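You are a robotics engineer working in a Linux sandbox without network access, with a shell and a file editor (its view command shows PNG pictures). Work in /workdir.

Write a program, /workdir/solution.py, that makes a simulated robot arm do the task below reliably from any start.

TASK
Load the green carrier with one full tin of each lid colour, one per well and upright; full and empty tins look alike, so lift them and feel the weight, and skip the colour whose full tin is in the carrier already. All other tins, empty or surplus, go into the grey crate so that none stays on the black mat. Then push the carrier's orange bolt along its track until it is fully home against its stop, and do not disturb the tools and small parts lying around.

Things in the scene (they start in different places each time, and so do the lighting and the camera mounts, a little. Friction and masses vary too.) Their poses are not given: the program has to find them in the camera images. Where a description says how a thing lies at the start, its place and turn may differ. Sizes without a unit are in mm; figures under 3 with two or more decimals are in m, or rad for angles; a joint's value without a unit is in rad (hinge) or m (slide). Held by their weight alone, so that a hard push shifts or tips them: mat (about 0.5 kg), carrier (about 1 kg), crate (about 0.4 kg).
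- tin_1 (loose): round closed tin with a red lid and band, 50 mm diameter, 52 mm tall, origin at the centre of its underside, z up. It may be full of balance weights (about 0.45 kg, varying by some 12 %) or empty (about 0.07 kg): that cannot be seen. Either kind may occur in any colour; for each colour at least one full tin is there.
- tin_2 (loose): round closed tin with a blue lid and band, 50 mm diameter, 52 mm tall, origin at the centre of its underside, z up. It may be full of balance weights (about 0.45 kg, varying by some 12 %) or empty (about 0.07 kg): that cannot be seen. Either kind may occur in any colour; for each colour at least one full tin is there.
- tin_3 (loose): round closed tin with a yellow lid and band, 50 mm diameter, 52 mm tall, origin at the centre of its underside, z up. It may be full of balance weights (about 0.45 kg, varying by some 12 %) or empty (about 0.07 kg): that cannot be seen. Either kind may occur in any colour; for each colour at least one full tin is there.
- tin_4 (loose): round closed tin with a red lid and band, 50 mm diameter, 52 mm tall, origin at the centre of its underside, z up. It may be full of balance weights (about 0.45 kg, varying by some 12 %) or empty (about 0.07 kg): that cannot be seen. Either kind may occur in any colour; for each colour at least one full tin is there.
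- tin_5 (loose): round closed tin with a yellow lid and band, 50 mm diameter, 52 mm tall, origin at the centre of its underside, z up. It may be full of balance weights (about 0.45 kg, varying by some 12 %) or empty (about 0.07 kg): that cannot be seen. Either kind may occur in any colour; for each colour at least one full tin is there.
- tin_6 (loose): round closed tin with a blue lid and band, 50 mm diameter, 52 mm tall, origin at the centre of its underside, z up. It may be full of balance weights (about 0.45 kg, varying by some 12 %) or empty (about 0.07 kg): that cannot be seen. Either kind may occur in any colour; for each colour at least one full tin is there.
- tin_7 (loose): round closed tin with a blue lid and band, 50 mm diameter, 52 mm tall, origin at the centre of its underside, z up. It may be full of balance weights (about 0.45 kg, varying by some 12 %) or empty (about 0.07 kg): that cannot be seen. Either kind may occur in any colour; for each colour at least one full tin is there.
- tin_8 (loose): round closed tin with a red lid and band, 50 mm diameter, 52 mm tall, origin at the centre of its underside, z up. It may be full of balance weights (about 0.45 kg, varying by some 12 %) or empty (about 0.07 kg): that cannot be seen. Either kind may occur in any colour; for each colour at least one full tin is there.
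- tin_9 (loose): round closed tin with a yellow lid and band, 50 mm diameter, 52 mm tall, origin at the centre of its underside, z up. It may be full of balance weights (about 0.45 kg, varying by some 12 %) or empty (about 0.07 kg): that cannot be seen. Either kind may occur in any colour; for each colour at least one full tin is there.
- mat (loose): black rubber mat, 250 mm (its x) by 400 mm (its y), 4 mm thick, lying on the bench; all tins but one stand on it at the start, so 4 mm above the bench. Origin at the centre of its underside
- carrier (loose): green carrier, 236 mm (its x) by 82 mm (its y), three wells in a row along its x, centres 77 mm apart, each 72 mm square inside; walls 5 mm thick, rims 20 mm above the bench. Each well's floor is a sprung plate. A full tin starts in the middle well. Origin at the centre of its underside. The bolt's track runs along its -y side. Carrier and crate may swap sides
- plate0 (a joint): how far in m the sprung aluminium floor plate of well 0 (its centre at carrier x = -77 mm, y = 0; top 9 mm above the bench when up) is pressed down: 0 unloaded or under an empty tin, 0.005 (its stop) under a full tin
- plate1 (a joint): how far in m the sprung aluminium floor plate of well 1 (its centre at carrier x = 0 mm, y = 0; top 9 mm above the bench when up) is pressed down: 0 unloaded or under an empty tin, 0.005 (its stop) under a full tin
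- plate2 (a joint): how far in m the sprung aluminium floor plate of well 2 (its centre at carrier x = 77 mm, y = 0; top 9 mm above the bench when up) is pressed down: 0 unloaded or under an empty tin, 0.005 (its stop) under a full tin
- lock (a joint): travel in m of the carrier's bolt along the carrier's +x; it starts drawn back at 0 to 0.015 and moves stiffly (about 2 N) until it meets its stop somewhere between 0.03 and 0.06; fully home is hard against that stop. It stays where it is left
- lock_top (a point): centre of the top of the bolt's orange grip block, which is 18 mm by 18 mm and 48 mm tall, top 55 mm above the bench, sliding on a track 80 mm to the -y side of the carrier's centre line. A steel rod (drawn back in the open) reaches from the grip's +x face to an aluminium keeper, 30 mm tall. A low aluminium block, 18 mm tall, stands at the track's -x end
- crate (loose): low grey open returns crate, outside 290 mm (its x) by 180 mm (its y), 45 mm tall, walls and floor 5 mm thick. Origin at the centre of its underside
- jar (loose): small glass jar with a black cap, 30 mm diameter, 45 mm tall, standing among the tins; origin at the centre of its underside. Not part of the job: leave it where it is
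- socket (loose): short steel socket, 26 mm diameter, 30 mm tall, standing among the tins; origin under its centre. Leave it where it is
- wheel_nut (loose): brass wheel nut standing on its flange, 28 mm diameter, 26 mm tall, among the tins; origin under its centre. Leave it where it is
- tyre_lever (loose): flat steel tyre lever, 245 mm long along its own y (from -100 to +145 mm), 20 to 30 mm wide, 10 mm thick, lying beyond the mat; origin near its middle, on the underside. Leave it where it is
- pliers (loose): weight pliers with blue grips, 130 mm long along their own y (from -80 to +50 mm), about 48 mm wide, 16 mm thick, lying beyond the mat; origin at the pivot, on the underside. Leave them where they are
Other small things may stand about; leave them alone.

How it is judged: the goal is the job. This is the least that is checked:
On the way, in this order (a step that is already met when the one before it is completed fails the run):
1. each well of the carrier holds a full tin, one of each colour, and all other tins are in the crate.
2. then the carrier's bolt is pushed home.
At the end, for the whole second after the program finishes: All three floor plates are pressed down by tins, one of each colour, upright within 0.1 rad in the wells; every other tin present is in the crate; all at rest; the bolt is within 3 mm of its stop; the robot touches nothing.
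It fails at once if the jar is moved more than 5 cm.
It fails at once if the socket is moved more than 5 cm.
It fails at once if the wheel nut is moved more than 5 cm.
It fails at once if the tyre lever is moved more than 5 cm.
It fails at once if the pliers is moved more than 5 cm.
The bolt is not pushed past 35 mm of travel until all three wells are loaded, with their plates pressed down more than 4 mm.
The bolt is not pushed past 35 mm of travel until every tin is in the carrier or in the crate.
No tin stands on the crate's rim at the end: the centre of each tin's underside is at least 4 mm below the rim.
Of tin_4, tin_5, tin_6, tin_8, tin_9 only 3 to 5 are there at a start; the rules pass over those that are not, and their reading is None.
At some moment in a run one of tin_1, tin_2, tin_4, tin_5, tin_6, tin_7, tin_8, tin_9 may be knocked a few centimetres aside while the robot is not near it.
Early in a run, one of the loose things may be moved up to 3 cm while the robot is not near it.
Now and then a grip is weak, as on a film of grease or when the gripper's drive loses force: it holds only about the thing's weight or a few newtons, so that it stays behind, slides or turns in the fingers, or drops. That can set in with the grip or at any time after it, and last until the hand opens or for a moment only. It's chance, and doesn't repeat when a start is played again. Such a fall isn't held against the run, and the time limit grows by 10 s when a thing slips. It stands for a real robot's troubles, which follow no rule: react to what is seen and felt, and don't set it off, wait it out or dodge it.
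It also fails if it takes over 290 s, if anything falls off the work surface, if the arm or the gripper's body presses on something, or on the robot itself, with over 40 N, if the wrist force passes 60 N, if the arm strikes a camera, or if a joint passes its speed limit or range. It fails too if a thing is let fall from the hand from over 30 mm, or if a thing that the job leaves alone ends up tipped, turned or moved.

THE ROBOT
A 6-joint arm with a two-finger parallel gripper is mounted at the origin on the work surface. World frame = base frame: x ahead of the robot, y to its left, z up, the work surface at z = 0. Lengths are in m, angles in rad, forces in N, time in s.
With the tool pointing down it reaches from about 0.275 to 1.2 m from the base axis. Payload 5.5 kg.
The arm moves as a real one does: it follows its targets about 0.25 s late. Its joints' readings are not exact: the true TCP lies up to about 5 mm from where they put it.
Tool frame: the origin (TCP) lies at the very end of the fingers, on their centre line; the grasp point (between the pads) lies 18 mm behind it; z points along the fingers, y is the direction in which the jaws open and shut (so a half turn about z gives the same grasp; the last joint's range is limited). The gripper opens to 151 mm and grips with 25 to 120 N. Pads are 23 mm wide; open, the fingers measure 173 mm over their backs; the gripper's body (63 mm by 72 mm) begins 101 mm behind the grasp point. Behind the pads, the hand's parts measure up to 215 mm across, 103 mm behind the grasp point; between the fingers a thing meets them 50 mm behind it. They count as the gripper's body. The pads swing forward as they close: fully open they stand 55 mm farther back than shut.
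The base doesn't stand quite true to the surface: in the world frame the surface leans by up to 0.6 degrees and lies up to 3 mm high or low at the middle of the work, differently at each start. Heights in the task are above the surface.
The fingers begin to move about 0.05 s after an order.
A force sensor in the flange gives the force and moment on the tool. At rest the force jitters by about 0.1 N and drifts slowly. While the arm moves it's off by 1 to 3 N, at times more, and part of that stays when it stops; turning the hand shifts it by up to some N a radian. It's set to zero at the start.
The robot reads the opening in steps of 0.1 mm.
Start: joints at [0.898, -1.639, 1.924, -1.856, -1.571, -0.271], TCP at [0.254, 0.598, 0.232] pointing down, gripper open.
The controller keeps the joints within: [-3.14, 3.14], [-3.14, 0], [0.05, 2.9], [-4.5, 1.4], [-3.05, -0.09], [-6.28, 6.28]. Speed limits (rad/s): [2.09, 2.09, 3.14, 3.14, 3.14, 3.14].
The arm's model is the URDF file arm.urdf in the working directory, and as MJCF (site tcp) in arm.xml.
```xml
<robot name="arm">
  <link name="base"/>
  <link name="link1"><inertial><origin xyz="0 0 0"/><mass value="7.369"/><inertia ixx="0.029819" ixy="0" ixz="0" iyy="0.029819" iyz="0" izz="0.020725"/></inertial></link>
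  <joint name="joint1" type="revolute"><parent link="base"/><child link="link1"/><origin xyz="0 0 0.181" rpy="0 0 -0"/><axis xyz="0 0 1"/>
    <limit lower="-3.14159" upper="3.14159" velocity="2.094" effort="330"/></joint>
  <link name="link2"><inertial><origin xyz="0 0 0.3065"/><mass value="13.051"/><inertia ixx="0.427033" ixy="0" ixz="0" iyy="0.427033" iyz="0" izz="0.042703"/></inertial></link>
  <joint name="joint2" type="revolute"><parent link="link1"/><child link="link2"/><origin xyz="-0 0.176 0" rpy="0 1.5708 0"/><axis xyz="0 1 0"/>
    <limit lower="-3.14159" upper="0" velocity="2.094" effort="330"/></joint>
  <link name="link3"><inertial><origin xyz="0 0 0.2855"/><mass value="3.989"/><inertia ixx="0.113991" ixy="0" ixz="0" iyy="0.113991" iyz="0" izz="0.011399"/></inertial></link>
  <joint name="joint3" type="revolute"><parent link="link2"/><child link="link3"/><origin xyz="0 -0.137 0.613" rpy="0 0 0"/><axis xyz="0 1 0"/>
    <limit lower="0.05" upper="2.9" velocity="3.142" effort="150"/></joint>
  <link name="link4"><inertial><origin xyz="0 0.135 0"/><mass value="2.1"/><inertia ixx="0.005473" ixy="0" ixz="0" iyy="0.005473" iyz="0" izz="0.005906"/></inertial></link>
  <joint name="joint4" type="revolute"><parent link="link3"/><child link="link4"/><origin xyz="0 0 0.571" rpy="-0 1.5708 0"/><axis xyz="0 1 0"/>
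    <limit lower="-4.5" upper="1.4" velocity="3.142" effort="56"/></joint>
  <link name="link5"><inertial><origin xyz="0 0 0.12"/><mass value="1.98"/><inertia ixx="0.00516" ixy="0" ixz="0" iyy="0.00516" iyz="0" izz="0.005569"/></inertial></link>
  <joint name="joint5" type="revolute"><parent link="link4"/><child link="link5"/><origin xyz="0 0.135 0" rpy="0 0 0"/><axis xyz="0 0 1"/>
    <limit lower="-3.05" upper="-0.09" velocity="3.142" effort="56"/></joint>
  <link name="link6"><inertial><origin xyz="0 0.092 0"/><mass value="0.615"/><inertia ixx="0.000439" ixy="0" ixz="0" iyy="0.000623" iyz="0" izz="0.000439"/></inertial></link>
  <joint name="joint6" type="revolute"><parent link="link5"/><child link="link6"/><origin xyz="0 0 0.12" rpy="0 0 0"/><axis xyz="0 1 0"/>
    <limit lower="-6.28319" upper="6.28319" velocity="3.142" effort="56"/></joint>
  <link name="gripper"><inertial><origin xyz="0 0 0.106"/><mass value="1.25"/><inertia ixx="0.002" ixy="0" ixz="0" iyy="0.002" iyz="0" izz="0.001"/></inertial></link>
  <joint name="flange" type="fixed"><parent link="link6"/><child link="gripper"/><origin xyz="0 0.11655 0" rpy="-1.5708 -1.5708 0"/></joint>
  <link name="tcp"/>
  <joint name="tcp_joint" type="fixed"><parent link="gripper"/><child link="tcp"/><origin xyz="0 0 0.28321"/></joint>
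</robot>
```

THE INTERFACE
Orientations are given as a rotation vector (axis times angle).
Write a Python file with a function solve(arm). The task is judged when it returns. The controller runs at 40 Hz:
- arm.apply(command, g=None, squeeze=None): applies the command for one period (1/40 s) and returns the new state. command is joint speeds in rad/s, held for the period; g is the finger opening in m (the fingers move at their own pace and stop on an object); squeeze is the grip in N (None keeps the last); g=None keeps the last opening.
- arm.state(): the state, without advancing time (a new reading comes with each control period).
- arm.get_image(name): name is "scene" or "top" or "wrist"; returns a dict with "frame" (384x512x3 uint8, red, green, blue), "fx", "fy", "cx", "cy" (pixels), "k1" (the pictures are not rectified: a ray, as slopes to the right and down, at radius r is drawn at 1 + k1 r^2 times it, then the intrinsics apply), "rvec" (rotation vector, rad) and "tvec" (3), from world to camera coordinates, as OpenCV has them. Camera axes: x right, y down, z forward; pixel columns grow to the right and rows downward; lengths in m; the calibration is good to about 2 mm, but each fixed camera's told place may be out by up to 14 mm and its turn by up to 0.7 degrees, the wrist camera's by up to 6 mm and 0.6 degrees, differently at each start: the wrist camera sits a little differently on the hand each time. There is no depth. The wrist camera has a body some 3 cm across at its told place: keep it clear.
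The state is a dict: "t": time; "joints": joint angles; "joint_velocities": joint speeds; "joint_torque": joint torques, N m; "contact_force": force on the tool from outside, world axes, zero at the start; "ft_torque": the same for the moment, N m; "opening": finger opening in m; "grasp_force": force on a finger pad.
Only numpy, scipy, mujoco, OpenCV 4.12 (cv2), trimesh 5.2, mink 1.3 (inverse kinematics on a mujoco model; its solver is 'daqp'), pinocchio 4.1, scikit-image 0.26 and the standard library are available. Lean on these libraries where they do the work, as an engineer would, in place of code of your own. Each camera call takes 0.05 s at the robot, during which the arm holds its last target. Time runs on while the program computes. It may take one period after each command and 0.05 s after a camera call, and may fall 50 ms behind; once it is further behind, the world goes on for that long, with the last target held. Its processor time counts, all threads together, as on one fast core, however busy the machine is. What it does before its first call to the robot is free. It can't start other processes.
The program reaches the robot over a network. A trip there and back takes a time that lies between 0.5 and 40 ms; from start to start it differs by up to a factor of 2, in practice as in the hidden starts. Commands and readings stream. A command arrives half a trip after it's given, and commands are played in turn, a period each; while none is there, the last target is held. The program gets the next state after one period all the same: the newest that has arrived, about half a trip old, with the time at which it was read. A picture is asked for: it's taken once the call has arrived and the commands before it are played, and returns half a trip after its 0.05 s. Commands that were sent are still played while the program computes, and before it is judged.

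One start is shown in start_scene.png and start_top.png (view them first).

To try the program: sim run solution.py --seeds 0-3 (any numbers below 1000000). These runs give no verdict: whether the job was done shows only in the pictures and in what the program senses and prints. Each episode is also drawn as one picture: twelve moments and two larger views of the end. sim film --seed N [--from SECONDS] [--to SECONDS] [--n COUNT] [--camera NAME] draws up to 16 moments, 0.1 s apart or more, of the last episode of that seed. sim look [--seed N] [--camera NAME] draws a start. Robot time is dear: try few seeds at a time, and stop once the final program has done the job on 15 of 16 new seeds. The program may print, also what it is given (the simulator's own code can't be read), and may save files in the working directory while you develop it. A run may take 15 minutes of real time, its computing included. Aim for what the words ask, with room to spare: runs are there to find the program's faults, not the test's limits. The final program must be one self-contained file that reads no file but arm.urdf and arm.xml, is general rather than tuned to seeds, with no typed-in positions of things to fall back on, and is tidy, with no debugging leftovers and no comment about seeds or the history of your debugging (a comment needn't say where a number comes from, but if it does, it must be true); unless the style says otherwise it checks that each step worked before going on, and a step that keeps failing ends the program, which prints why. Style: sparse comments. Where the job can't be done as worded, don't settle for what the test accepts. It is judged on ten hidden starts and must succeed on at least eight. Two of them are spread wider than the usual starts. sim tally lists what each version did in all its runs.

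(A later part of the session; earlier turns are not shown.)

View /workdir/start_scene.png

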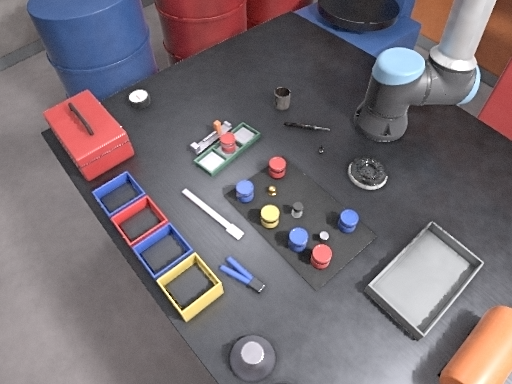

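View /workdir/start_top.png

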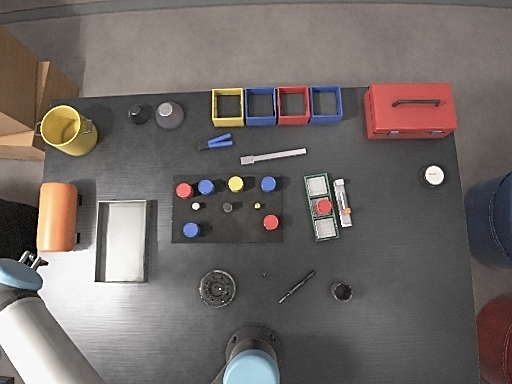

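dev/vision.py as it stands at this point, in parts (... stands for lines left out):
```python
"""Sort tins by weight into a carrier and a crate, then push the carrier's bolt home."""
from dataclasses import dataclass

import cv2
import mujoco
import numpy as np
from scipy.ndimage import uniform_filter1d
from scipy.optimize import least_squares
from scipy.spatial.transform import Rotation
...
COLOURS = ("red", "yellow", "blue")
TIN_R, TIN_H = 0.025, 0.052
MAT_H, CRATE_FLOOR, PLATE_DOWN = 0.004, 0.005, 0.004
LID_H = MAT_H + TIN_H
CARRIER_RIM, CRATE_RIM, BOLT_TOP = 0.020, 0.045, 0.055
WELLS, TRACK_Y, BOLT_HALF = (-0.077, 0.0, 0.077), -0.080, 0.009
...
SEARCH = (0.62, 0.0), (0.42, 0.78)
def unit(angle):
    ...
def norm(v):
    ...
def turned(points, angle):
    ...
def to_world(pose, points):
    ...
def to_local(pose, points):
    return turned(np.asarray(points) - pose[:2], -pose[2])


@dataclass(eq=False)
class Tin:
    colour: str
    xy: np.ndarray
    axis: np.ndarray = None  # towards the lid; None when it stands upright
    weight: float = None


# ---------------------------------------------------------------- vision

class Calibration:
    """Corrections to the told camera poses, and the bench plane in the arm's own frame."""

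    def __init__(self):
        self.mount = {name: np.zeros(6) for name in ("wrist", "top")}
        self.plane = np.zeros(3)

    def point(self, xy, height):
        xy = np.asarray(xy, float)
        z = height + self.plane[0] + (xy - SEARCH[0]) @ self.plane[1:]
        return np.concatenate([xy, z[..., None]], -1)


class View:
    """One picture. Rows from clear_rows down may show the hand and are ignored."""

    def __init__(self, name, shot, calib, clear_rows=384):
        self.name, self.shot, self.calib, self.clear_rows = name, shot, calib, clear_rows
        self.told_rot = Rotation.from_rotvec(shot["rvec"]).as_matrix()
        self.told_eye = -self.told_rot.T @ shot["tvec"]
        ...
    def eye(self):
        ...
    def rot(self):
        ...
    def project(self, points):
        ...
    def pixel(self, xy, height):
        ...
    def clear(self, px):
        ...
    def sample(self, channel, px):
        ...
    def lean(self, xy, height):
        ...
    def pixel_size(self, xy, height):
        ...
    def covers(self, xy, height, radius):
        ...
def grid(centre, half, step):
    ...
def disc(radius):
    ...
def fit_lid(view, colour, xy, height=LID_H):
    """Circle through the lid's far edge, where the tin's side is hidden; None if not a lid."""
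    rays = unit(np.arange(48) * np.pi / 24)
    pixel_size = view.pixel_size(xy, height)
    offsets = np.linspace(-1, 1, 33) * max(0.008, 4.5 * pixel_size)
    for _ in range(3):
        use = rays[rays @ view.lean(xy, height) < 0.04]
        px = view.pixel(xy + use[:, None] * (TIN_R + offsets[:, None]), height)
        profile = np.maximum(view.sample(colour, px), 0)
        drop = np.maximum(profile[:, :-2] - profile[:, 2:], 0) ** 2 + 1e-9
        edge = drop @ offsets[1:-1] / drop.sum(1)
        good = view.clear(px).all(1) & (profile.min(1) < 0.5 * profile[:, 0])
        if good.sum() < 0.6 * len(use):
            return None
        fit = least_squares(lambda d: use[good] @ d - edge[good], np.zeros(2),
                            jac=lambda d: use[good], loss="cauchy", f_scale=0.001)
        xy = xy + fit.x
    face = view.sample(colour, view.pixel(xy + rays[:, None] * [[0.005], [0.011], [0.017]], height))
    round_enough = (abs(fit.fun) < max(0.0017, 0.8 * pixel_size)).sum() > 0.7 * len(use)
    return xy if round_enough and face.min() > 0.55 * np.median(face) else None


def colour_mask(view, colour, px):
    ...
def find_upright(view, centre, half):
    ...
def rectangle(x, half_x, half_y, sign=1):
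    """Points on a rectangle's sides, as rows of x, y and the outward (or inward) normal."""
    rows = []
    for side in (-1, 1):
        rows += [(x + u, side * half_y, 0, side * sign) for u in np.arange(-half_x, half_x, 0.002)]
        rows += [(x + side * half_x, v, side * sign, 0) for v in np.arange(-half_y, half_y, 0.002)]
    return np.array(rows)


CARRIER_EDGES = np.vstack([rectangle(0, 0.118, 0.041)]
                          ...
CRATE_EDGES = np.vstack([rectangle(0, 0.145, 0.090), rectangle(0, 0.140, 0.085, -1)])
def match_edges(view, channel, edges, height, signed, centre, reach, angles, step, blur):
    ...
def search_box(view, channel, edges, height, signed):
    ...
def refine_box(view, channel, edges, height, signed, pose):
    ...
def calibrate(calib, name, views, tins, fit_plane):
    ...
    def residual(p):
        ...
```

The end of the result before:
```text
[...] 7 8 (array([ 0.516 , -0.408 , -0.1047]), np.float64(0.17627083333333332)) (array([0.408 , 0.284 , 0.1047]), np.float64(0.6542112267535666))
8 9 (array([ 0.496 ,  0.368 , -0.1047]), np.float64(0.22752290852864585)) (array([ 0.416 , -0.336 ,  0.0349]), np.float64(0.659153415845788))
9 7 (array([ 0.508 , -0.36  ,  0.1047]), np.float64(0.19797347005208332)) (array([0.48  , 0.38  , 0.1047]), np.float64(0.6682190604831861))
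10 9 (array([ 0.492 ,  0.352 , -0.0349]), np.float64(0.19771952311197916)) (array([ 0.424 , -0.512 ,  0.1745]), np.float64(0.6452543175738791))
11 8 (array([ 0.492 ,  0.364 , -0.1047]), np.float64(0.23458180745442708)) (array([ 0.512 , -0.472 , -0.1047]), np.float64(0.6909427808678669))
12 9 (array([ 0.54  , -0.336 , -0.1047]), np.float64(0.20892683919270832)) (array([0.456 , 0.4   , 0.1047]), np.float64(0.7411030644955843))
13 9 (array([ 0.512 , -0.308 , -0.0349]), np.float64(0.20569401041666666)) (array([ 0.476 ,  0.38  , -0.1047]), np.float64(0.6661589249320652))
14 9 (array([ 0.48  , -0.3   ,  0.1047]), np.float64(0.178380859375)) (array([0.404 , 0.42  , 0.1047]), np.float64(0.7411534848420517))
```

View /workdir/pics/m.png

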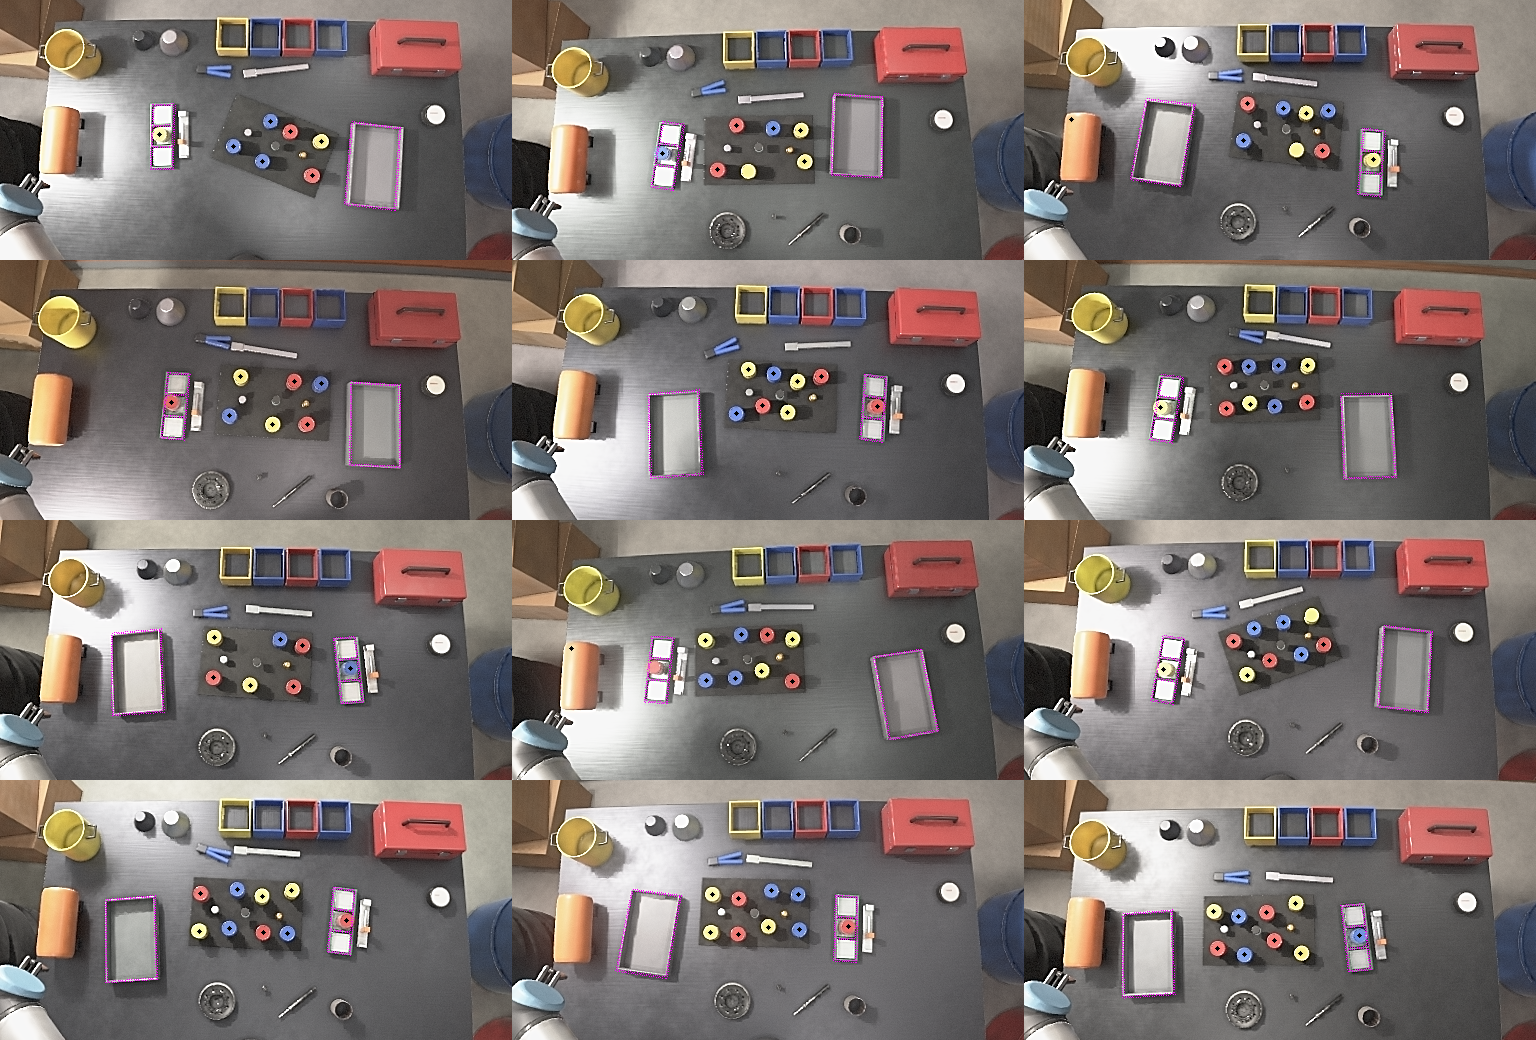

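```bash
cd /workdir; cat > solution.py <<'E'
"""Sort tins by weight into a carrier and a crate, then push the carrier's bolt home."""
from dataclasses import dataclass

import cv2
import mujoco
import numpy as np
from scipy.ndimage import uniform_filter1d
from scipy.optimize import least_squares, linear_sum_assignment
from scipy.spatial.distance import cdist
from scipy.spatial.transform import Rotation

cv2.setNumThreads(1)

COLOURS = ("red", "yellow", "blue")
TIN_R, TIN_H = 0.025, 0.052
FLOOR = 0.004  # mat, crate floor and pressed plate are all about this high
LID_H = FLOOR + TIN_H
BOLT_TOP, BOLT_HALF, TRACK_Y = 0.055, 0.009, -0.080
WELLS = (-0.077, 0.0, 0.077)
SEARCH = (0.62, 0.0), (0.42, 0.78)  # centre and half sizes of the region the arm can serve

RATE = 40
JOINT_SPEED = 0.75 * np.array([2.09, 2.09, 3.14, 3.14, 3.14, 3.14])
OPEN, RELEASE, SQUEEZE = 0.068, 0.060, 25
GRIP_H = 0.018  # TCP above a held tin's underside
TRAVEL_H = 0.098
NEAR_EYE, FAR_EYE = 0.335, 0.50
FULL_WEIGHT = 2.3  # N, between an empty tin's 0.7 and a full tin's 3.9


class Failure(Exception):
    """The job cannot be finished."""


class Retry(Exception):
    """A step went wrong; look again and start it afresh."""


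def unit(angle):
    return np.stack([np.cos(angle), np.sin(angle)], -1)


def norm(v):
    return np.linalg.norm(v, axis=-1)


def turned(points, angle):
    c, s = np.cos(angle), np.sin(angle)
    return np.asarray(points) @ np.array([[c, s], [-s, c]])


def grid(centre, half, step):
    axes = [np.arange(-round(h / step), round(h / step) + 1) * step
            for h in np.broadcast_to(half, 2)]
    return np.stack(np.meshgrid(*axes), -1) + centre


def rectangle(x, half_x, half_y, sign=1):
    """Points on a rectangle's sides, as rows of x, y and the outward (or inward) normal."""
    rows = []
    for side in (-1, 1):
        rows += [(x + u, side * half_y, 0, side * sign) for u in np.arange(-half_x, half_x, 0.002)]
        rows += [(x + side * half_x, v, side * sign, 0) for v in np.arange(-half_y, half_y, 0.002)]
    return np.array(rows)


@dataclass(eq=False)
class Tin:
    colour: str
    xy: np.ndarray
    weight: float = None


@dataclass(eq=False)
class Box:
    """The carrier or the crate; edges are those of its rim."""
    name: str
    half: tuple
    rim: float
    edges: np.ndarray
    colour: str = None
    pose: np.ndarray = None

    def world(self, points):
        return turned(points, self.pose[2]) + self.pose[:2]

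    def local(self, points):
        return turned(np.asarray(points) - self.pose[:2], -self.pose[2])

    def contains(self, xy, margin=0.0):
        return (abs(self.local(xy)) < np.add(self.half, margin)).all(-1)


# ---------------------------------------------------------------- vision

class Calibration:
    """Correction to the wrist camera's told mount, and the bench plane in the arm's frame."""

    def __init__(self):
        self.mount = np.zeros(6)
        self.plane = np.zeros(3)

    def point(self, xy, height):
        xy = np.asarray(xy, float)
        z = height + self.plane[0] + (xy - SEARCH[0]) @ self.plane[1:]
        return np.concatenate([xy, z[..., None]], -1)


class View:
    """One picture. Rows from clear_rows down may show the hand and are ignored."""

    def __init__(self, shot, calib, on_wrist, clear_rows=384):
        self.shot, self.calib, self.on_wrist, self.clear_rows = shot, calib, on_wrist, clear_rows
        self.told_rot = Rotation.from_rotvec(shot["rvec"]).as_matrix()
        self.told_eye = -self.told_rot.T @ shot["tvec"]
        self.focal = np.array([shot["fx"], shot["fy"]])
        self.centre = np.array([shot["cx"], shot["cy"]])
        r, g, b = cv2.split(shot["frame"].astype(np.float32))
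        self.channel = {
            "red": r - np.maximum(g, b) - 2 * np.maximum(g - b - 10, 0),
            "yellow": np.minimum(r, g) - b - np.maximum(r - g - 25, 0),
            "blue": b - np.maximum(r, g),
            "orange": np.minimum(r - g, 2 * (g - b)),
            "green": 300 * np.maximum(g - np.maximum(r, b), 0) / (g + 40),
            "grey": (r + g + b) / 3,
        }

    @property
    def eye(self):
        return self.told_eye + self.on_wrist * self.calib.mount[:3] @ self.told_rot

    @property
    def rot(self):
        return cv2.Rodrigues(self.on_wrist * self.calib.mount[3:])[0] @ self.told_rot

    def project(self, points):
        cam = (points - self.eye) @ self.rot.T
        slope = cam[..., :2] / np.maximum(cam[..., 2:], 1e-3)
        r2 = np.minimum((slope ** 2).sum(-1, keepdims=True), 2.0)
        return slope * (1 + self.shot["k1"] * r2) * self.focal + self.centre

    def pixel(self, xy, height):
        return self.project(self.calib.point(xy, height))

    def pixel_size(self, xy, height):
        return (self.calib.point(xy, height) - self.eye) @ self.rot[2] / self.focal[0]

    def clear(self, px):
        return ((px > 1) & (px < (self.shot["frame"].shape[1] - 2, self.clear_rows))).all(-1)

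    def covers(self, xy, height, radius):
        return self.clear(self.pixel(xy + radius * unit(np.arange(8) * np.pi / 4), height)).all()

    def sample(self, channel, px):
        return cv2.remap(self.channel[channel], px.astype(np.float32), None, cv2.INTER_LINEAR,
                         borderMode=cv2.BORDER_REPLICATE)

    def mask(self, colour, px):
        value = self.sample(colour, px)
        peak = cv2.dilate(value, np.ones((13, 13), np.uint8))
        return ((value > np.maximum(25, 0.5 * peak)) & self.clear(px)).astype(np.uint8)

    def lean(self, xy, height):
        """How far, seen from above, a point seems to shift per unit of depth below this height."""
        sight = self.eye - self.calib.point(xy, height)
        return sight[..., :2] / sight[..., 2:]

    def hidden_by(self, tins, cells, height, margin):
        hidden = np.zeros(cells.shape[:-1], bool)
        for tin in tins:
            for level in np.linspace(0, LID_H, 5):
                centre = tin.xy + self.lean(tin.xy, level) * (height - level)
                hidden |= ((cells - centre) ** 2).sum(-1) < (TIN_R + margin) ** 2
        return hidden


def fit_lid(view, colour, xy, height=LID_H):
    """Circle through the lid's far edge, where the tin's side is hidden; None if not a lid."""
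    rays = unit(np.arange(48) * np.pi / 24)
    pixel_size = view.pixel_size(xy, height)
    offsets = np.linspace(-1, 1, 33) * max(0.008, 4.5 * pixel_size)
    for _ in range(3):
        use = rays[rays @ view.lean(xy, height) < 0.04]
        px = view.pixel(xy + use[:, None] * (TIN_R + offsets[:, None]), height)
        profile = np.maximum(view.sample(colour, px), 0)
        drop = np.maximum(profile[:, :-2] - profile[:, 2:], 0) ** 2 + 1e-9
        edge = drop @ offsets[1:-1] / drop.sum(1)
        good = view.clear(px).all(1) & (profile.min(1) < 0.5 * profile[:, 0])
        if good.sum() < 0.6 * len(use):
            return None
        fit = least_squares(lambda d: use[good] @ d - edge[good], np.zeros(2),
                            jac=lambda d: use[good], loss="cauchy", f_scale=0.001)
        xy = xy + fit.x
    face = view.sample(colour, view.pixel(xy + rays[:, None] * [[0.005], [0.011], [0.017]], height))
    round_enough = (abs(fit.fun) < max(0.0017, 0.8 * pixel_size)).sum() > 0.7 * len(use)
    return xy if round_enough and face.min() > 0.55 * np.median(face) else None


def find_upright(view, centre, half):
    step = 0.002
    cells = grid(centre, half, step)
    px = view.pixel(cells, LID_H)
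    tins = []
    for colour in COLOURS:
        depth = cv2.distanceTransform(view.mask(colour, px), cv2.DIST_L2, 5) * step
        count, labels = cv2.connectedComponents((depth > 0.8 * TIN_R).astype(np.uint8))
        for label in range(1, count):
            core, fill = cells[labels == label], depth[labels == label]
            if fill.max() > 1.4 * TIN_R or len(core) > 300:
                continue
            away = -view.lean(core[0], LID_H)
            xy = fit_lid(view, colour, core[np.argmax(fill + 0.8 * core @ away)])
            if xy is not None and all(norm(xy - t.xy) > 1.6 * TIN_R for t in tins):
                tins.append(Tin(colour, xy))
    return tins


def find_blobs(view, centre, half, known=()):
    """Patches of lid colour, about the size of a tin, that the known tins do not explain."""
    step, height = 0.003, 0.04
    cells = grid(centre, half, step)
    px = view.pixel(cells, height)
    free = ~view.hidden_by(known, cells, height, 0.004)
    blobs = []
    for colour in COLOURS:
        mask = cv2.morphologyEx(view.mask(colour, px) * free, cv2.MORPH_CLOSE, np.ones((5, 5)))
        count, labels, stats, _ = cv2.connectedComponentsWithStats(mask)
        for label in range(1, count):
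            width, length, area = stats[label, 2:] * (step, step, step ** 2)
            if area > 0.001 and max(width, length) < 0.1:
                blobs.append(Tin(colour, cells[labels == label].mean(0)))
    return blobs


def find_clutter(view, tins, centre, half):
    """Points on things, other than the tins, that are brighter than their surroundings."""
    height = 0.025
    cells = grid(centre, half, 0.003)
    px = view.pixel(cells, height)
    grey = cv2.blur(view.sample("grey", px), (2, 2))
    bright = (grey > 1.2 * cv2.medianBlur(grey.astype(np.uint8), 27) + 5) & view.clear(px)
    bright = cv2.morphologyEx(bright.astype(np.uint8), cv2.MORPH_OPEN, np.ones((2, 2)))
    points = cells[bright > 0]
    return points[~view.hidden_by(tins, points, height, 0.008)]


def find_bolt(view, carrier):
    """Centre of the bolt's top in the carrier's frame, or None."""
    cells = grid((0, TRACK_Y), (0.09, 0.03), 0.001)
    px = view.pixel(carrier.world(cells), BOLT_TOP)
    value = view.sample("orange", px) * view.clear(px)
    if value.max() < 20:
        return None
    inside = cv2.blur((value > 0.5 * value.max()).astype(np.float32), (18, 18))
    if inside.max() < 0.5:
        return None
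    spots = cells[inside > 0.95 * inside.max()]
    away = turned(-view.lean(carrier.world(spots[0]), BOLT_TOP), -carrier.pose[2])
    return spots[np.argmax(spots @ away)]


def match_edges(view, box, layers, centre, reach, angles, step):
    """Pose (x, y, angle) at which the rim's edges agree best with the picture, and a score."""
    n = round(norm(box.half) / step) + 1
    cells = grid(centre, np.add(reach, n * step), step)
    px = view.pixel(cells, box.rim)
    fields = []
    for channel, _, order in layers:  # order 1: higher inside the edge; order 2: either way
        image = view.sample(channel, px)
        fall = -(cv2.Sobel(image, cv2.CV_32F, 1, 0) + 1j * cv2.Sobel(image, cv2.CV_32F, 0, 1)) / 8
        field = abs(fall) / (abs(fall) + 4) * np.exp(1j * order * np.angle(fall)) * view.clear(px)
        fields += [field.real, field.imag]
    field = cv2.GaussianBlur(np.dstack(fields).astype(np.float32), (0, 0), 0.8)
    best = -np.inf, None
    for angle in angles:
        template = np.zeros((len(layers), 2 * n + 1, 2 * n + 1, 2), np.float32)
        for layer, (_, edges, order) in zip(template, layers):
            col, row = (np.round(turned(edges[:, :2], angle) / step).astype(int) + n).T
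            np.add.at(layer, (row, col), unit(order * (np.arctan2(edges[:, 3], edges[:, 2]) + angle)))
        scores = cv2.matchTemplate(field, np.dstack(template), cv2.TM_CCORR)
        _, score, _, (col, row) = cv2.minMaxLoc(scores)
        if score > best[0]:
            best = score, np.append(cells[row + n, col + n], angle)
    score, pose = best
    edges = np.vstack([edges for _, edges, _ in layers])
    seen = view.clear(view.pixel(turned(edges[:, :2], pose[2]) + pose[:2], box.rim)).sum()
    return pose, score / max(seen, len(edges) / 4)


def search_box(view, box):
    layer = (box.colour, box.edges, 1) if box.colour else ("grey", box.edges, 2)
    return match_edges(view, box, [layer], SEARCH[0], np.subtract(SEARCH[1], 0.1),
                       np.radians(np.arange(-90, 90, 4)), 0.004)


def refine_box(view, box):
    pose, layers = box.pose, [("grey", box.edges, 2)]
    if box.colour:  # the rim borders another colour only where the wall's face is hidden
        facing = ((box.local(view.eye[:2]) - box.edges[:, :2]) * box.edges[:, 2:]).sum(1)
        layers += [(box.colour, box.edges[facing < 0.02], 1)]
    for reach, span, step in ((0.045, 10, 0.003), (0.005, 2, 0.001)):
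        angles = pose[2] + np.radians(np.linspace(-span, span, 9))
        pose, score = match_edges(view, box, layers, pose[:2], reach, angles, step)
    return pose, score


def calibrate(calib, views):
    """Bundle adjustment of wrist mount and bench plane on the lids; returns the pixel errors."""
    tins, sightings = [], []
    for view in views:
        for seen in find_upright(view, view.eye[:2], 0.3):
            same = [t for t in tins if t.colour == seen.colour and norm(t.xy - seen.xy) < 0.03]
            tins += [] if same else [seen]
            sightings.append((view, tins.index(same[0] if same else seen), view.pixel(seen.xy, LID_H)))
    if len(sightings) - len(tins) < 5:
        raise Retry("too few lids seen twice to calibrate the wrist camera")
    groups = [(view, [i for v, i, _ in sightings if v is view],
               np.reshape([px for v, _, px in sightings if v is view], (-1, 2))) for view in views]
    prior = np.repeat([0.004, 0.007, 0.005, 0.008], [3, 3, 1, 2])

    def residual(p):
        calib.mount, calib.plane, xy = p[:6], p[6:9], p[9:].reshape(-1, 2)
        errors = [(view.pixel(xy[index], LID_H) - px).ravel() for view, index, px in groups]
        return np.concatenate(errors + [0.3 * p[:9] / prior])

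    start = np.concatenate([calib.mount, calib.plane] + [t.xy for t in tins])
    for loss in ("soft_l1", "cauchy"):
        start = least_squares(residual, start, loss=loss, f_scale=0.7, x_scale=0.005, ftol=1e-3,
                              max_nfev=20).x
    return abs(residual(start)[:-9])


# ---------------------------------------------------------------- motion

def orientation(yaw, tilt):
    """Pointing down with the tool's x at this yaw, then tilted about the jaw axis."""
    return Rotation.from_euler("ZYX", [yaw, tilt, np.pi]).as_matrix()


class Robot:
    """Moves the TCP through poses (x, y, z, yaw, tilt)."""

    def __init__(self, arm):
        self.model = mujoco.MjModel.from_xml_path("arm.xml")
        self.data = mujoco.MjData(self.model)
        self.arm = arm
        self.state = arm.state()
        self.joints = np.array(self.state["joints"])
        position, rot = self.forward(self.joints)
        self.pose = np.array([*position, np.arctan2(rot[1, 0], rot[0, 0]), 0.0])
        self.opening = self.state["opening"]
        self.holding = False

    def forward(self, joints):
        self.data.qpos[:] = joints
        mujoco.mj_kinematics(self.model, self.data)
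        site = self.data.site("tcp")
        return site.xpos.copy(), site.xmat.reshape(3, 3).copy()

    def inverse(self, pose):
        joints, target, jacobian = self.joints.copy(), orientation(*pose[3:]), np.zeros((6, 6))
        for _ in range(20):
            position, rot = self.forward(joints)
            error = np.append(pose[:3] - position, cv2.Rodrigues(target @ rot.T)[0])
            if abs(error).max() < 2e-5:
                low, high = self.model.jnt_range.T
                if ((joints > low + 0.02) & (joints < high - 0.02)).all():
                    return joints
                break
            mujoco.mj_comPos(self.model, self.data)
            mujoco.mj_jacSite(self.model, self.data, jacobian[:3], jacobian[3:], 0)
            joints += np.linalg.solve(jacobian, error)
        raise Retry(f"pose {pose.round(3)} is out of reach")

    @property
    def position(self):
        return self.forward(self.state["joints"])[0]

    @property
    def force(self):
        return np.asarray(self.state["contact_force"])

    def step(self, pose=None):
        self.pose = self.pose if pose is None else pose
        speed = (self.inverse(self.pose) - self.joints) * RATE
        speed /= max(1, (abs(speed) / JOINT_SPEED).max())
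        self.joints += speed / RATE
        self.state = self.arm.apply(speed, self.opening, SQUEEZE)
        if self.holding and self.state["opening"] < 2 * TIN_R - 0.008:
            self.holding = False
            raise Retry("the tin slipped out of the fingers")

    def settle(self, tolerance=0.001, guard=None):
        for _ in range(3 * RATE):
            if abs(self.state["joints"] - self.joints).max() < tolerance:
                return
            self.step()
            if guard:
                guard()
        raise Retry("the arm does not reach its target")

    def halt(self, back_off=0.0):
        """Draws the target back to where the lagging arm is."""
        self.step(np.append(self.position + back_off, self.pose[3:]))
        self.settle()

    def move(self, *poses, speed=0.45, limit=20, tolerance=0.001):
        path = np.array([self.pose, *poses], float)
        legs = np.diff(path, axis=0)
        spans = np.max([norm(legs[:, :3]) / speed, abs(legs[:, 3]) / 1.9, abs(legs[:, 4]) / 0.9], 0)
        times = np.append(0, np.cumsum(spans + 1e-6))
        ticks = np.arange(-10, times[-1] * RATE + 11) / RATE
        samples = np.stack([np.interp(ticks, times, column) for column in path.T], 1)
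        for width in (13, 7):
            samples = uniform_filter1d(samples, width, axis=0, mode="nearest")
        start = self.force

        def guard():
            push = self.force - start
            if norm(push) > limit:
                self.halt(0.003 * push / norm(push))
                raise Retry("the hand met something on its way")

        for pose in samples:
            self.step(pose)
            guard()
        self.settle(tolerance, guard)

    def mean_force(self, count=8):
        readings = []
        for _ in range(count):
            self.step()
            readings.append(self.force)
        return np.mean(readings, 0)

    def probe(self, direction, distance, speed, threshold):
        """Advances until resisted; returns where that happened, or None if it did not."""
        direction, start, origin = np.array(direction), self.mean_force(4), self.pose
        for tick in range(1, int((distance / speed + 0.5) * RATE)):
            self.step(origin + np.append(direction * min(tick * speed / RATE, distance), (0, 0)))
            if (start - self.force) @ direction > threshold:
                contact = self.position
                self.halt()
                return contact
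        return None

    def fingers(self, opening):
        self.opening, self.holding = opening, False
        recent = []
        while len(recent) < 3 * RATE and (len(recent) < 7 or np.ptp(recent[-4:]) > 0.00025):
            self.step()
            recent.append(self.state["opening"])

    def grip(self):
        self.fingers(0.0)
        if abs(self.state["opening"] - 2 * TIN_R) > 0.006:
            raise Retry("the fingers did not close on a tin")
        self.holding = True


def hand_points(opening):
    """Outline of the fingers and their linkage in the tool frame."""
    back = 0.08 - np.sqrt(0.08 ** 2 - (opening / 2) ** 2)
    parts = ((0.0115, (0, 0.011), (0, 0.02, 0.04)), (0.02, (0, 0.016, 0.032), (0.045, 0.065, 0.085)))
    return np.array([(x, side * (opening / 2 + y), -back - z) for half, ys, zs in parts
                     for x in (-half, 0, half) for y in ys for z in zs for side in (-1, 1)])


def clearance(points, obstacles):
    """Least gap between points (x, y, height) and upright cylinders (x, y, radius, height)."""
    near = obstacles[norm(obstacles[:, :2] - points[:, :2].mean(0)) < 0.14]
    gaps = np.maximum(cdist(points[:, :2], near[:, :2]) - near[:, 2], points[:, 2:] - near[:, 3])
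    return gaps.min(initial=0.05)


# ---------------------------------------------------------------- the job

class Job:
    def __init__(self, arm):
        self.robot = Robot(arm)
        self.calib = Calibration()
        self.carrier = Box("carrier", (0.118, 0.041), 0.020, np.vstack(
            [rectangle(0, 0.118, 0.041)] + [rectangle(x, 0.036, 0.036, -1) for x in WELLS]), "green")
        self.crate = Box("crate", (0.145, 0.090), 0.045, np.vstack(
            [rectangle(0, 0.145, 0.090), rectangle(0, 0.140, 0.085, -1)]))
        self.tins = []
        self.clutter = np.zeros((0, 2))
        self.bolt = None
        self.home = self.robot.pose.copy()
        position, rot = self.robot.forward(self.robot.joints)
        self.eye_offset = (self.picture().eye - position) @ rot

    def log(self, text):
        print(f"{self.robot.state['t']:6.1f} s  {text}")

    # -------- poses and looking

    def pose(self, xy, height, yaw, tilt=0.0):
        return np.append(self.calib.point(xy, height), (yaw, tilt))

    def nearest_yaw(self, yaw, period=2 * np.pi):
        options = yaw + period * np.arange(-4, 5)
        options = options[abs(options) < 4.6]
        return options[np.argmin(abs(options - self.robot.pose[3]))]

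    def eye_pose(self, xy, height, yaw, tilt=0.0):
        """Pose that puts the wrist camera over xy (or, tilted, at that distance from it)."""
        offset = orientation(yaw, tilt) @ (self.eye_offset + (0, 0, height - LID_H))
        return np.append(self.calib.point(xy, LID_H) - offset, (yaw, tilt))

    def picture(self):
        return View(self.robot.arm.get_image("wrist"), self.calib, True,
                    160 if self.robot.holding else 183)

    def look(self, xy, height, yaw):
        """Picture from above xy, with the hand at this yaw or half a turn from it."""
        pose = self.eye_pose(xy, height, self.nearest_yaw(yaw, np.pi))
        if norm(pose[:2]) < 0.32:
            pose = self.eye_pose(xy, height, self.nearest_yaw(pose[3] + np.pi))
        self.robot.move(pose, tolerance=0.002)
        view = self.picture()
        self.update_tins(view)
        return view

    def update_tins(self, view):
        seen = find_upright(view, view.eye[:2], 0.7 * view.eye[2])
        cost = np.array([[min(norm(t.xy - s.xy), 0.08) if t.colour == s.colour else 0.08
                          for s in seen] for t in self.tins]).reshape(len(self.tins), len(seen))
        in_view = [view.covers(t.xy, LID_H, TIN_R + 0.009) for t in self.tins]
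        pairs = {i: j for i, j in zip(*linear_sum_assignment(cost))
                 if cost[i, j] < (0.08 if in_view[i] else 0.048)}
        for i, j in pairs.items():
            self.tins[i].xy = seen[j].xy
        self.tins = [t for i, t in enumerate(self.tins) if i in pairs or not in_view[i]]
        self.tins += [s for j, s in enumerate(seen) if j not in pairs.values()]

    def inspect(self, box):
        for _ in range(2):
            before = box.pose
            view = self.look(box.pose[:2], FAR_EYE if box is self.crate else 0.40,
                             box.pose[2] + np.pi / 2)
            pose, score = refine_box(view, box)
            self.log(f"DBG {box.name} {pose.round(4)} {score:.2f}")
            if score < 0.2:
                raise Retry(f"the {box.name} is not where it was")
            box.pose = pose
            if norm(pose[:2] - before[:2]) < 0.025:
                break
        return view

    def inspect_carrier(self):
        for _ in range(2):
            view = self.look(self.carrier.world((0, -0.025)), 0.42, self.carrier.pose[2] + np.pi / 2)
            pose, score = refine_box(view, self.carrier)
            self.log(f"DBG carrier {pose.round(4)} {score:.2f}")
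            if score > 0.2:
                self.carrier.pose = pose
                self.bolt = find_bolt(view, self.carrier)
                self.log(f"DBG bolt {self.bolt}")
                if self.bolt is not None:
                    return
        raise Retry("cannot make out the carrier and its bolt")

    def overview(self):
        return View(self.robot.arm.get_image("top"), Calibration(), False)

    def survey(self):
        top = self.overview()
        for box in (self.carrier, self.crate):
            box.pose, score = search_box(top, box)
            if score < (0.08 if box.colour else 0.35):
                raise Failure(f"cannot find the {box.name}")
        track = grid((0, TRACK_Y), (0.08, 0.03), 0.003)
        orange = [top.sample("orange", top.pixel(self.carrier.world(side * track), 0.04)).max()
                  for side in (1, -1)]
        self.carrier.pose[2] += np.pi * np.argmax(orange)

        spots = np.array([b.xy for b in find_blobs(top, *SEARCH) if not self.carrier.contains(b.xy)])
        if len(spots) < 3:
            raise Failure("cannot find the tins")
        spots = spots[norm(spots - np.median(spots, 0)) < 0.33]
        self.log(f"DBG spots {spots.round(3).tolist()}")
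        spots = np.array([t.xy for t in find_upright(top, np.median(spots, 0), 0.33)
                          if not self.carrier.contains(t.xy)])
        centre, size, angle = cv2.minAreaRect(spots.astype(np.float32))
        yaw = self.nearest_yaw(np.radians(angle) + np.pi / 2 * (size[0] > size[1]), np.pi)
        turn = -np.sign(yaw)
        self.mat = np.array(centre)
        self.robot.opening = OPEN
        views = []
        for quarter, height, tilt in ((0, 0.52, 0), (0, 0.50, 0.35), (1, 0.36, 0), (2, 0.50, 0.35),
                                      (2, 0.52, 0)):
            self.robot.move(self.eye_pose(centre, height, yaw + turn * quarter * np.pi / 2, tilt))
            views.append(self.picture())
        for _ in range(2):
            errors = calibrate(self.calib, views)
            self.log(f"DBG calib {len(errors)} {np.median(errors):.2f} {errors.max():.2f} {self.calib.mount.round(4)} {self.calib.plane.round(4)}")
        if np.median(errors) > 1:
            raise Failure("the wrist camera's pictures do not agree with each other")
        for view in views:
            self.update_tins(view)
        for view in views:
            self.add_clutter(view, centre, 0.28)
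        self.inspect(self.crate)
        self.inspect_carrier()
        self.count = len(self.tins)
        self.log("tins: " + ", ".join(t.colour for t in self.tins))

    def add_clutter(self, view, centre, half):
        points = find_clutter(view, self.tins, centre, half)
        points = points[~self.crate.contains(points, 0.02) & ~self.carrier.contains(points, 0.02)]
        self.clutter = np.unique(np.round(np.vstack([self.clutter, points]) / 0.005), axis=0) * 0.005

    # -------- what is where

    def well_of(self, tin):
        offsets = abs(self.carrier.local(tin.xy) - [(x, 0) for x in WELLS]).max(1)
        return int(offsets.argmin()) if offsets.min() < 0.016 else None

    def loaded(self):
        return {self.well_of(t): t for t in self.tins if self.well_of(t) is not None}

    def loose(self):
        return [t for t in self.tins
                if self.well_of(t) is None and not self.crate.contains(t.xy, -0.02)]

    def obstacles(self, without=None):
        def cylinders(xy, radius, height):
            return [(*p, radius, height) for p in xy]
        return np.array(
            cylinders([t.xy for t in self.tins if t is not without], TIN_R, LID_H)
            + cylinders(self.clutter, 0.004, 0.05)
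            + cylinders([self.carrier.world(self.bolt)], 0.013, BOLT_TOP)
            + cylinders(self.crate.world(self.crate.edges[::3, :2]), 0, self.crate.rim))

    def hand_gap(self, obstacles, xy, height, yaw, opening, tilt=0.0):
        return clearance(hand_points(opening) @ orientation(yaw, tilt).T + (*xy, height), obstacles)

    def grasp_yaw(self, tin):
        obstacles = self.obstacles(tin)
        yaws = self.robot.pose[3] + np.radians(np.arange(-180, 180, 10))
        yaws = yaws[abs(yaws) < 4.6]
        gaps = np.array([self.hand_gap(obstacles, tin.xy, FLOOR + GRIP_H, y, OPEN) for y in yaws])
        best = np.argmax(np.minimum(gaps, 0.028) - 0.003 * abs(yaws - self.robot.pose[3]))
        self.log(f"DBG yaw {yaws[best]:.2f} gap {gaps[best]:.3f} worst {gaps.min():.3f}")
        return yaws[best]

    def crate_spot(self):
        """A free place in the crate and the yaw for it, filling from the side away from the mat."""
        obstacles = self.obstacles()
        slots = self.crate.world([(x, y) for x in (-0.078, 0, 0.078) for y in (-0.038, 0.038)])
        others = self.crate.world(grid(0, (0.105, 0.05), 0.007).reshape(-1, 2))
        best = -np.inf, None, None
        for spots, turns in ((slots, [np.pi / 2]), (others, [np.pi / 2, 0])):
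            for xy in sorted(spots, key=lambda p: -norm(p - self.mat)):
                room = clearance(np.array([[*xy, FLOOR]]), obstacles) - TIN_R
                for yaw in self.crate.pose[2] + np.array(turns if room > best[0] else []):
                    gap = min(room, self.hand_gap(obstacles, xy, FLOOR + GRIP_H, yaw, RELEASE))
                    if gap > 0.007:
                        return xy, self.nearest_yaw(yaw, np.pi)
                    best = max(best, (gap, xy, yaw), key=lambda option: option[0])
        if best[0] < 0.002:
            raise Failure("no room is left in the crate")
        return best[1], self.nearest_yaw(best[2], np.pi)

    def route(self, goal):
        """A via point from which the load passes over as little as possible."""
        start, obstacles = self.robot.pose[:2], self.obstacles()
        obstacles = obstacles[~self.crate.contains(obstacles[:, :2], 0.01)]
        side = turned(goal - start, np.pi / 2) / max(norm(goal - start), 1e-6)

        def cost(via):
            legs = np.array([start, via, goal])
            points = np.vstack([np.linspace(a, b, 25) for a, b in zip(legs, legs[1:])])
            lengths = np.repeat(norm(np.diff(legs, axis=0)) / 25, 25)
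            gaps = (cdist(points, obstacles[:, :2]) - obstacles[:, 2]).min(1) - TIN_R
            return lengths @ (1 + 8 * np.clip(1 - gaps / 0.015, 0, 2) + 99 * (norm(points) < 0.31))

        return min((start + along * (goal - start) + across * side
                    for along in (0.5, 0.3, 0.15, 0.02, 0.75)
                    for across in (0, 0.03, -0.03, 0.06, -0.06, 0.09, -0.09)), key=cost)

    # -------- handling

    def sag(self, tin):
        """Where the held tin's lid appears along the tool's x; it moves there as the tin slides."""
        view = self.picture()
        view.clear_rows = 384
        pose = self.robot.pose
        along = np.arange(-0.045, 0.06, 0.0005)
        cells = pose[:2] + turned(np.stack(np.meshgrid(along, [-0.003, 0, 0.003]), -1), pose[3])
        height = pose[2] - self.calib.point(pose[:2], 0)[2] - GRIP_H + TIN_H
        value = view.sample(tin.colour, view.pixel(cells, height)).mean(0)
        inside = along[value > 0.5 * value.max()]
        return inside.min(), inside.max()

    def pick(self, tin):
        robot = self.robot
        robot.opening = OPEN
        view = self.look(tin.xy, NEAR_EYE, self.grasp_yaw(tin))
        if tin not in self.tins:
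            raise Retry(f"the {tin.colour} tin is not where it was")
        self.add_clutter(view, tin.xy, 0.12)
        yaw = self.grasp_yaw(tin)
        robot.move(self.pose(tin.xy, LID_H + 0.015, yaw), speed=0.25, tolerance=0.003)
        robot.move(self.pose(tin.xy, FLOOR + GRIP_H, yaw), speed=0.07, limit=7)
        empty = robot.mean_force()
        robot.grip()
        before = self.sag(tin)
        self.tins.remove(tin)
        robot.move(self.pose(tin.xy, TRAVEL_H, yaw), speed=0.09)
        tin.weight = (empty - robot.mean_force(12))[2]
        self.log(f"{tin.colour} tin weighs {tin.weight:.1f} N  DBG {np.round(before, 4)} {np.round(self.sag(tin), 4)}")

    def carry(self, box, xy, yaw):
        """Takes the tin over xy; returns how the box has moved since it was last seen."""
        via = self.route(xy)
        share = norm(via - self.robot.pose[:2]) / (norm(via - self.robot.pose[:2]) + norm(xy - via))
        self.robot.move(self.pose(via, TRAVEL_H, yaw * share + self.robot.pose[3] * (1 - share)),
                        self.pose(xy, TRAVEL_H, yaw), speed=0.25, tolerance=0.002)
        pose, score = refine_box(self.picture(), box)
        shift = norm(turned(box.local(xy), pose[2]) + pose[:2] - xy)
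        self.log(f"DBG hover {box.name} {pose.round(4)} {score:.2f} shift {shift:.4f}")
        return shift

    def put_down(self, tin, xy):
        robot = self.robot
        yaw = robot.pose[3]
        self.log(f"DBG sag {np.round(self.sag(tin), 4)}")
        robot.move(self.pose(xy, FLOOR + GRIP_H + 0.014, yaw), speed=0.07, limit=8, tolerance=0.003)
        contact = robot.probe((0, 0, -1), 0.024, 0.012, max(tin.weight, 0) + 2.5)
        if contact is None:
            raise Retry("the tin met no floor")
        self.log(f"DBG contact {contact[2] - self.calib.point(xy, GRIP_H)[2]:.4f}")
        robot.fingers(RELEASE)
        tin.xy = xy
        self.tins.append(tin)
        robot.move(self.pose(xy, TRAVEL_H, yaw), speed=0.15, tolerance=0.02)

    def store(self, tin):
        loaded = self.loaded()
        wanted = tin.weight > FULL_WEIGHT and all(t.colour != tin.colour for t in loaded.values())
        box = self.carrier if wanted else self.crate
        inspect = self.inspect_carrier if wanted else lambda: self.inspect(self.crate)
        for _ in range(2):
            if wanted:
                well = min({0, 1, 2} - set(loaded), key=lambda w: abs(self.nearest_yaw(
                    box.pose[2] + np.pi * (w == 2)) - self.robot.pose[3]))
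                xy, yaw = box.world((WELLS[well], 0)), self.nearest_yaw(box.pose[2] + np.pi * (well == 2))
            else:
                xy, yaw = self.crate_spot()
            if self.carry(box, xy, yaw) < 0.006:
                break
            inspect()
        self.put_down(tin, xy)
        inspect()
        self.log(f"{tin.colour} tin put in the {box.name} DBG {tin in self.tins} {(tin.xy - xy).round(4)}")

    def push_bolt(self):
        robot, carrier = self.robot, self.carrier
        robot.opening = 0.0
        self.inspect_carrier()
        start = self.bolt
        yaw = self.nearest_yaw(carrier.pose[2], np.pi)
        behind = carrier.world((start[0] - BOLT_HALF - 0.0115 - 0.010, TRACK_Y))
        robot.move(self.pose(behind, BOLT_TOP + 0.025, yaw), tolerance=0.003)
        robot.move(self.pose(behind, 0.030, yaw), speed=0.06, limit=7)
        direction = np.append(unit(carrier.pose[2]), 0)
        contact = robot.probe(direction, 0.085, 0.012, 6.0)
        self.log(f"DBG push {None if contact is None else carrier.local(contact[:2])}")
        robot.move(robot.pose - np.append(0.006 * direction, (0, 0)), tolerance=0.003)
        robot.move(self.pose(robot.pose[:2], TRAVEL_H, yaw), speed=0.15, tolerance=0.02)
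        self.inspect_carrier()

    def run(self):
        self.survey()
        while self.loose():
            tin = min(self.loose(), key=lambda t: norm(t.xy - self.crate.pose[:2]))
            try:
                self.pick(tin)
                self.store(tin)
            except Retry as trouble:
                self.log(str(trouble))
                self.robot.fingers(OPEN)
                self.robot.move(self.pose(self.robot.pose[:2], TRAVEL_H, self.robot.pose[3]))
                self.look(self.robot.pose[:2], FAR_EYE, self.robot.pose[3])
        self.push_bolt()


def solve(arm):
    try:
        Job(arm).run()
    except (Failure, Retry) as reason:
        print("stopped:", reason)
E
cat > dev/wrap.py <<'E'
import pickle,sys,types,os,traceback,hashlib
mod=types.ModuleType('sol'); sys.modules['sol']=mod
exec(compile(open('solution.py').read(),'solution.py','exec'),mod.__dict__)
class Rec:
    def __init__(s,arm): s.arm=arm; s.log=[]; s.shots=[]
    def state(s): return s.arm.state()
    def apply(s,c,g=None,squeeze=None):
        st=s.arm.apply(c,g,squeeze); s.log.append(dict(st,cmd=c,g=g)); return st
    def get_image(s,n):
        im=s.arm.get_image(n); s.shots.append(dict(im,name=n,state=s.arm.state())); return im
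def solve(arm):
    r=Rec(arm)
    if os.path.exists('dev/patch.py'): exec(open('dev/patch.py').read(),mod.__dict__)
    try: mod.solve(r)
    except Exception: print(traceback.format_exc())
    tag=hashlib.md5(repr(r.shots[0]['frame'].sum()).encode()+repr(r.shots[1]['tvec']).encode()).hexdigest()[:5]
    print('log',tag); pickle.dump((r.log,r.shots),open(f'data/run_{tag}.pkl','wb'))
E
cat > dev/patch.py <<'E'
_s=Job.survey
def survey(self):
    _s(self)
    r=self.robot
    for t in self.loose()[:1]:
        r.fingers(0); y=r.pose[3]
        r.move(self.pose(t.xy,LID_H+.03,y)); r.move(self.pose(t.xy,LID_H+.01,y))
        c=r.probe((0,0,-1),.02,.008,2.5)
        print('TOUCH',c[2]-self.calib.point(t.xy,LID_H)[2])
        r.move(self.pose(t.xy,TRAVEL_H,y))
Job.survey=survey
E
sim run dev/wrap.py --seeds 0
```

```text
seed 0: stopped at 29.18 s: the force at the wrist passed 60 N (29.18 s, 1.54 s of it while the program computed)
  peaks (forces smoothed over 0.04 s; joint_speed as a share of its limit): {'wrist_N': 62.54, 'joint_speed': 0.69}
  printed:
       0.0 s  DBG spots [[0.604, -0.21], [0.603, -0.003], [0.487, -0.135], [0.631, -0.091], [0.633, 0.108], [0.494, -0.221], [0.464, -0.02], [0.476, 0.088], [0.732, 0.129]]
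      10.8 s  DBG calib 70 0.15 0.43 [-0.0069 -0.0043 -0.0012  0.0007 -0.0208  0.0033] [ 0.0047 -0.011   0.0084]
      10.8 s  DBG calib 70 0.14 0.42 [-0.0068 -0.0035 -0.0025 -0.0003 -0.0208  0.0053] [ 0.0036 -0.0077  0.0068]
      13.6 s  DBG crate [ 0.457  -0.393   0.0873] 0.75
      16.3 s  DBG carrier [ 0.499   0.277  -0.1134] 0.56
      16.3 s  DBG bolt [-0.028 -0.081]
      16.3 s  tins: red, red, yellow, yellow, yellow, blue, blue, blue, red
    TOUCH -0.0028348729362848643
      23.1 s  DBG yaw 2.69 gap 0.016 worst -0.002
      24.9 s  DBG yaw 3.39 gap 0.011 worst -0.003
seed 0 drawn, picture: /workdir/pics/film_4_0.png
1 run
```

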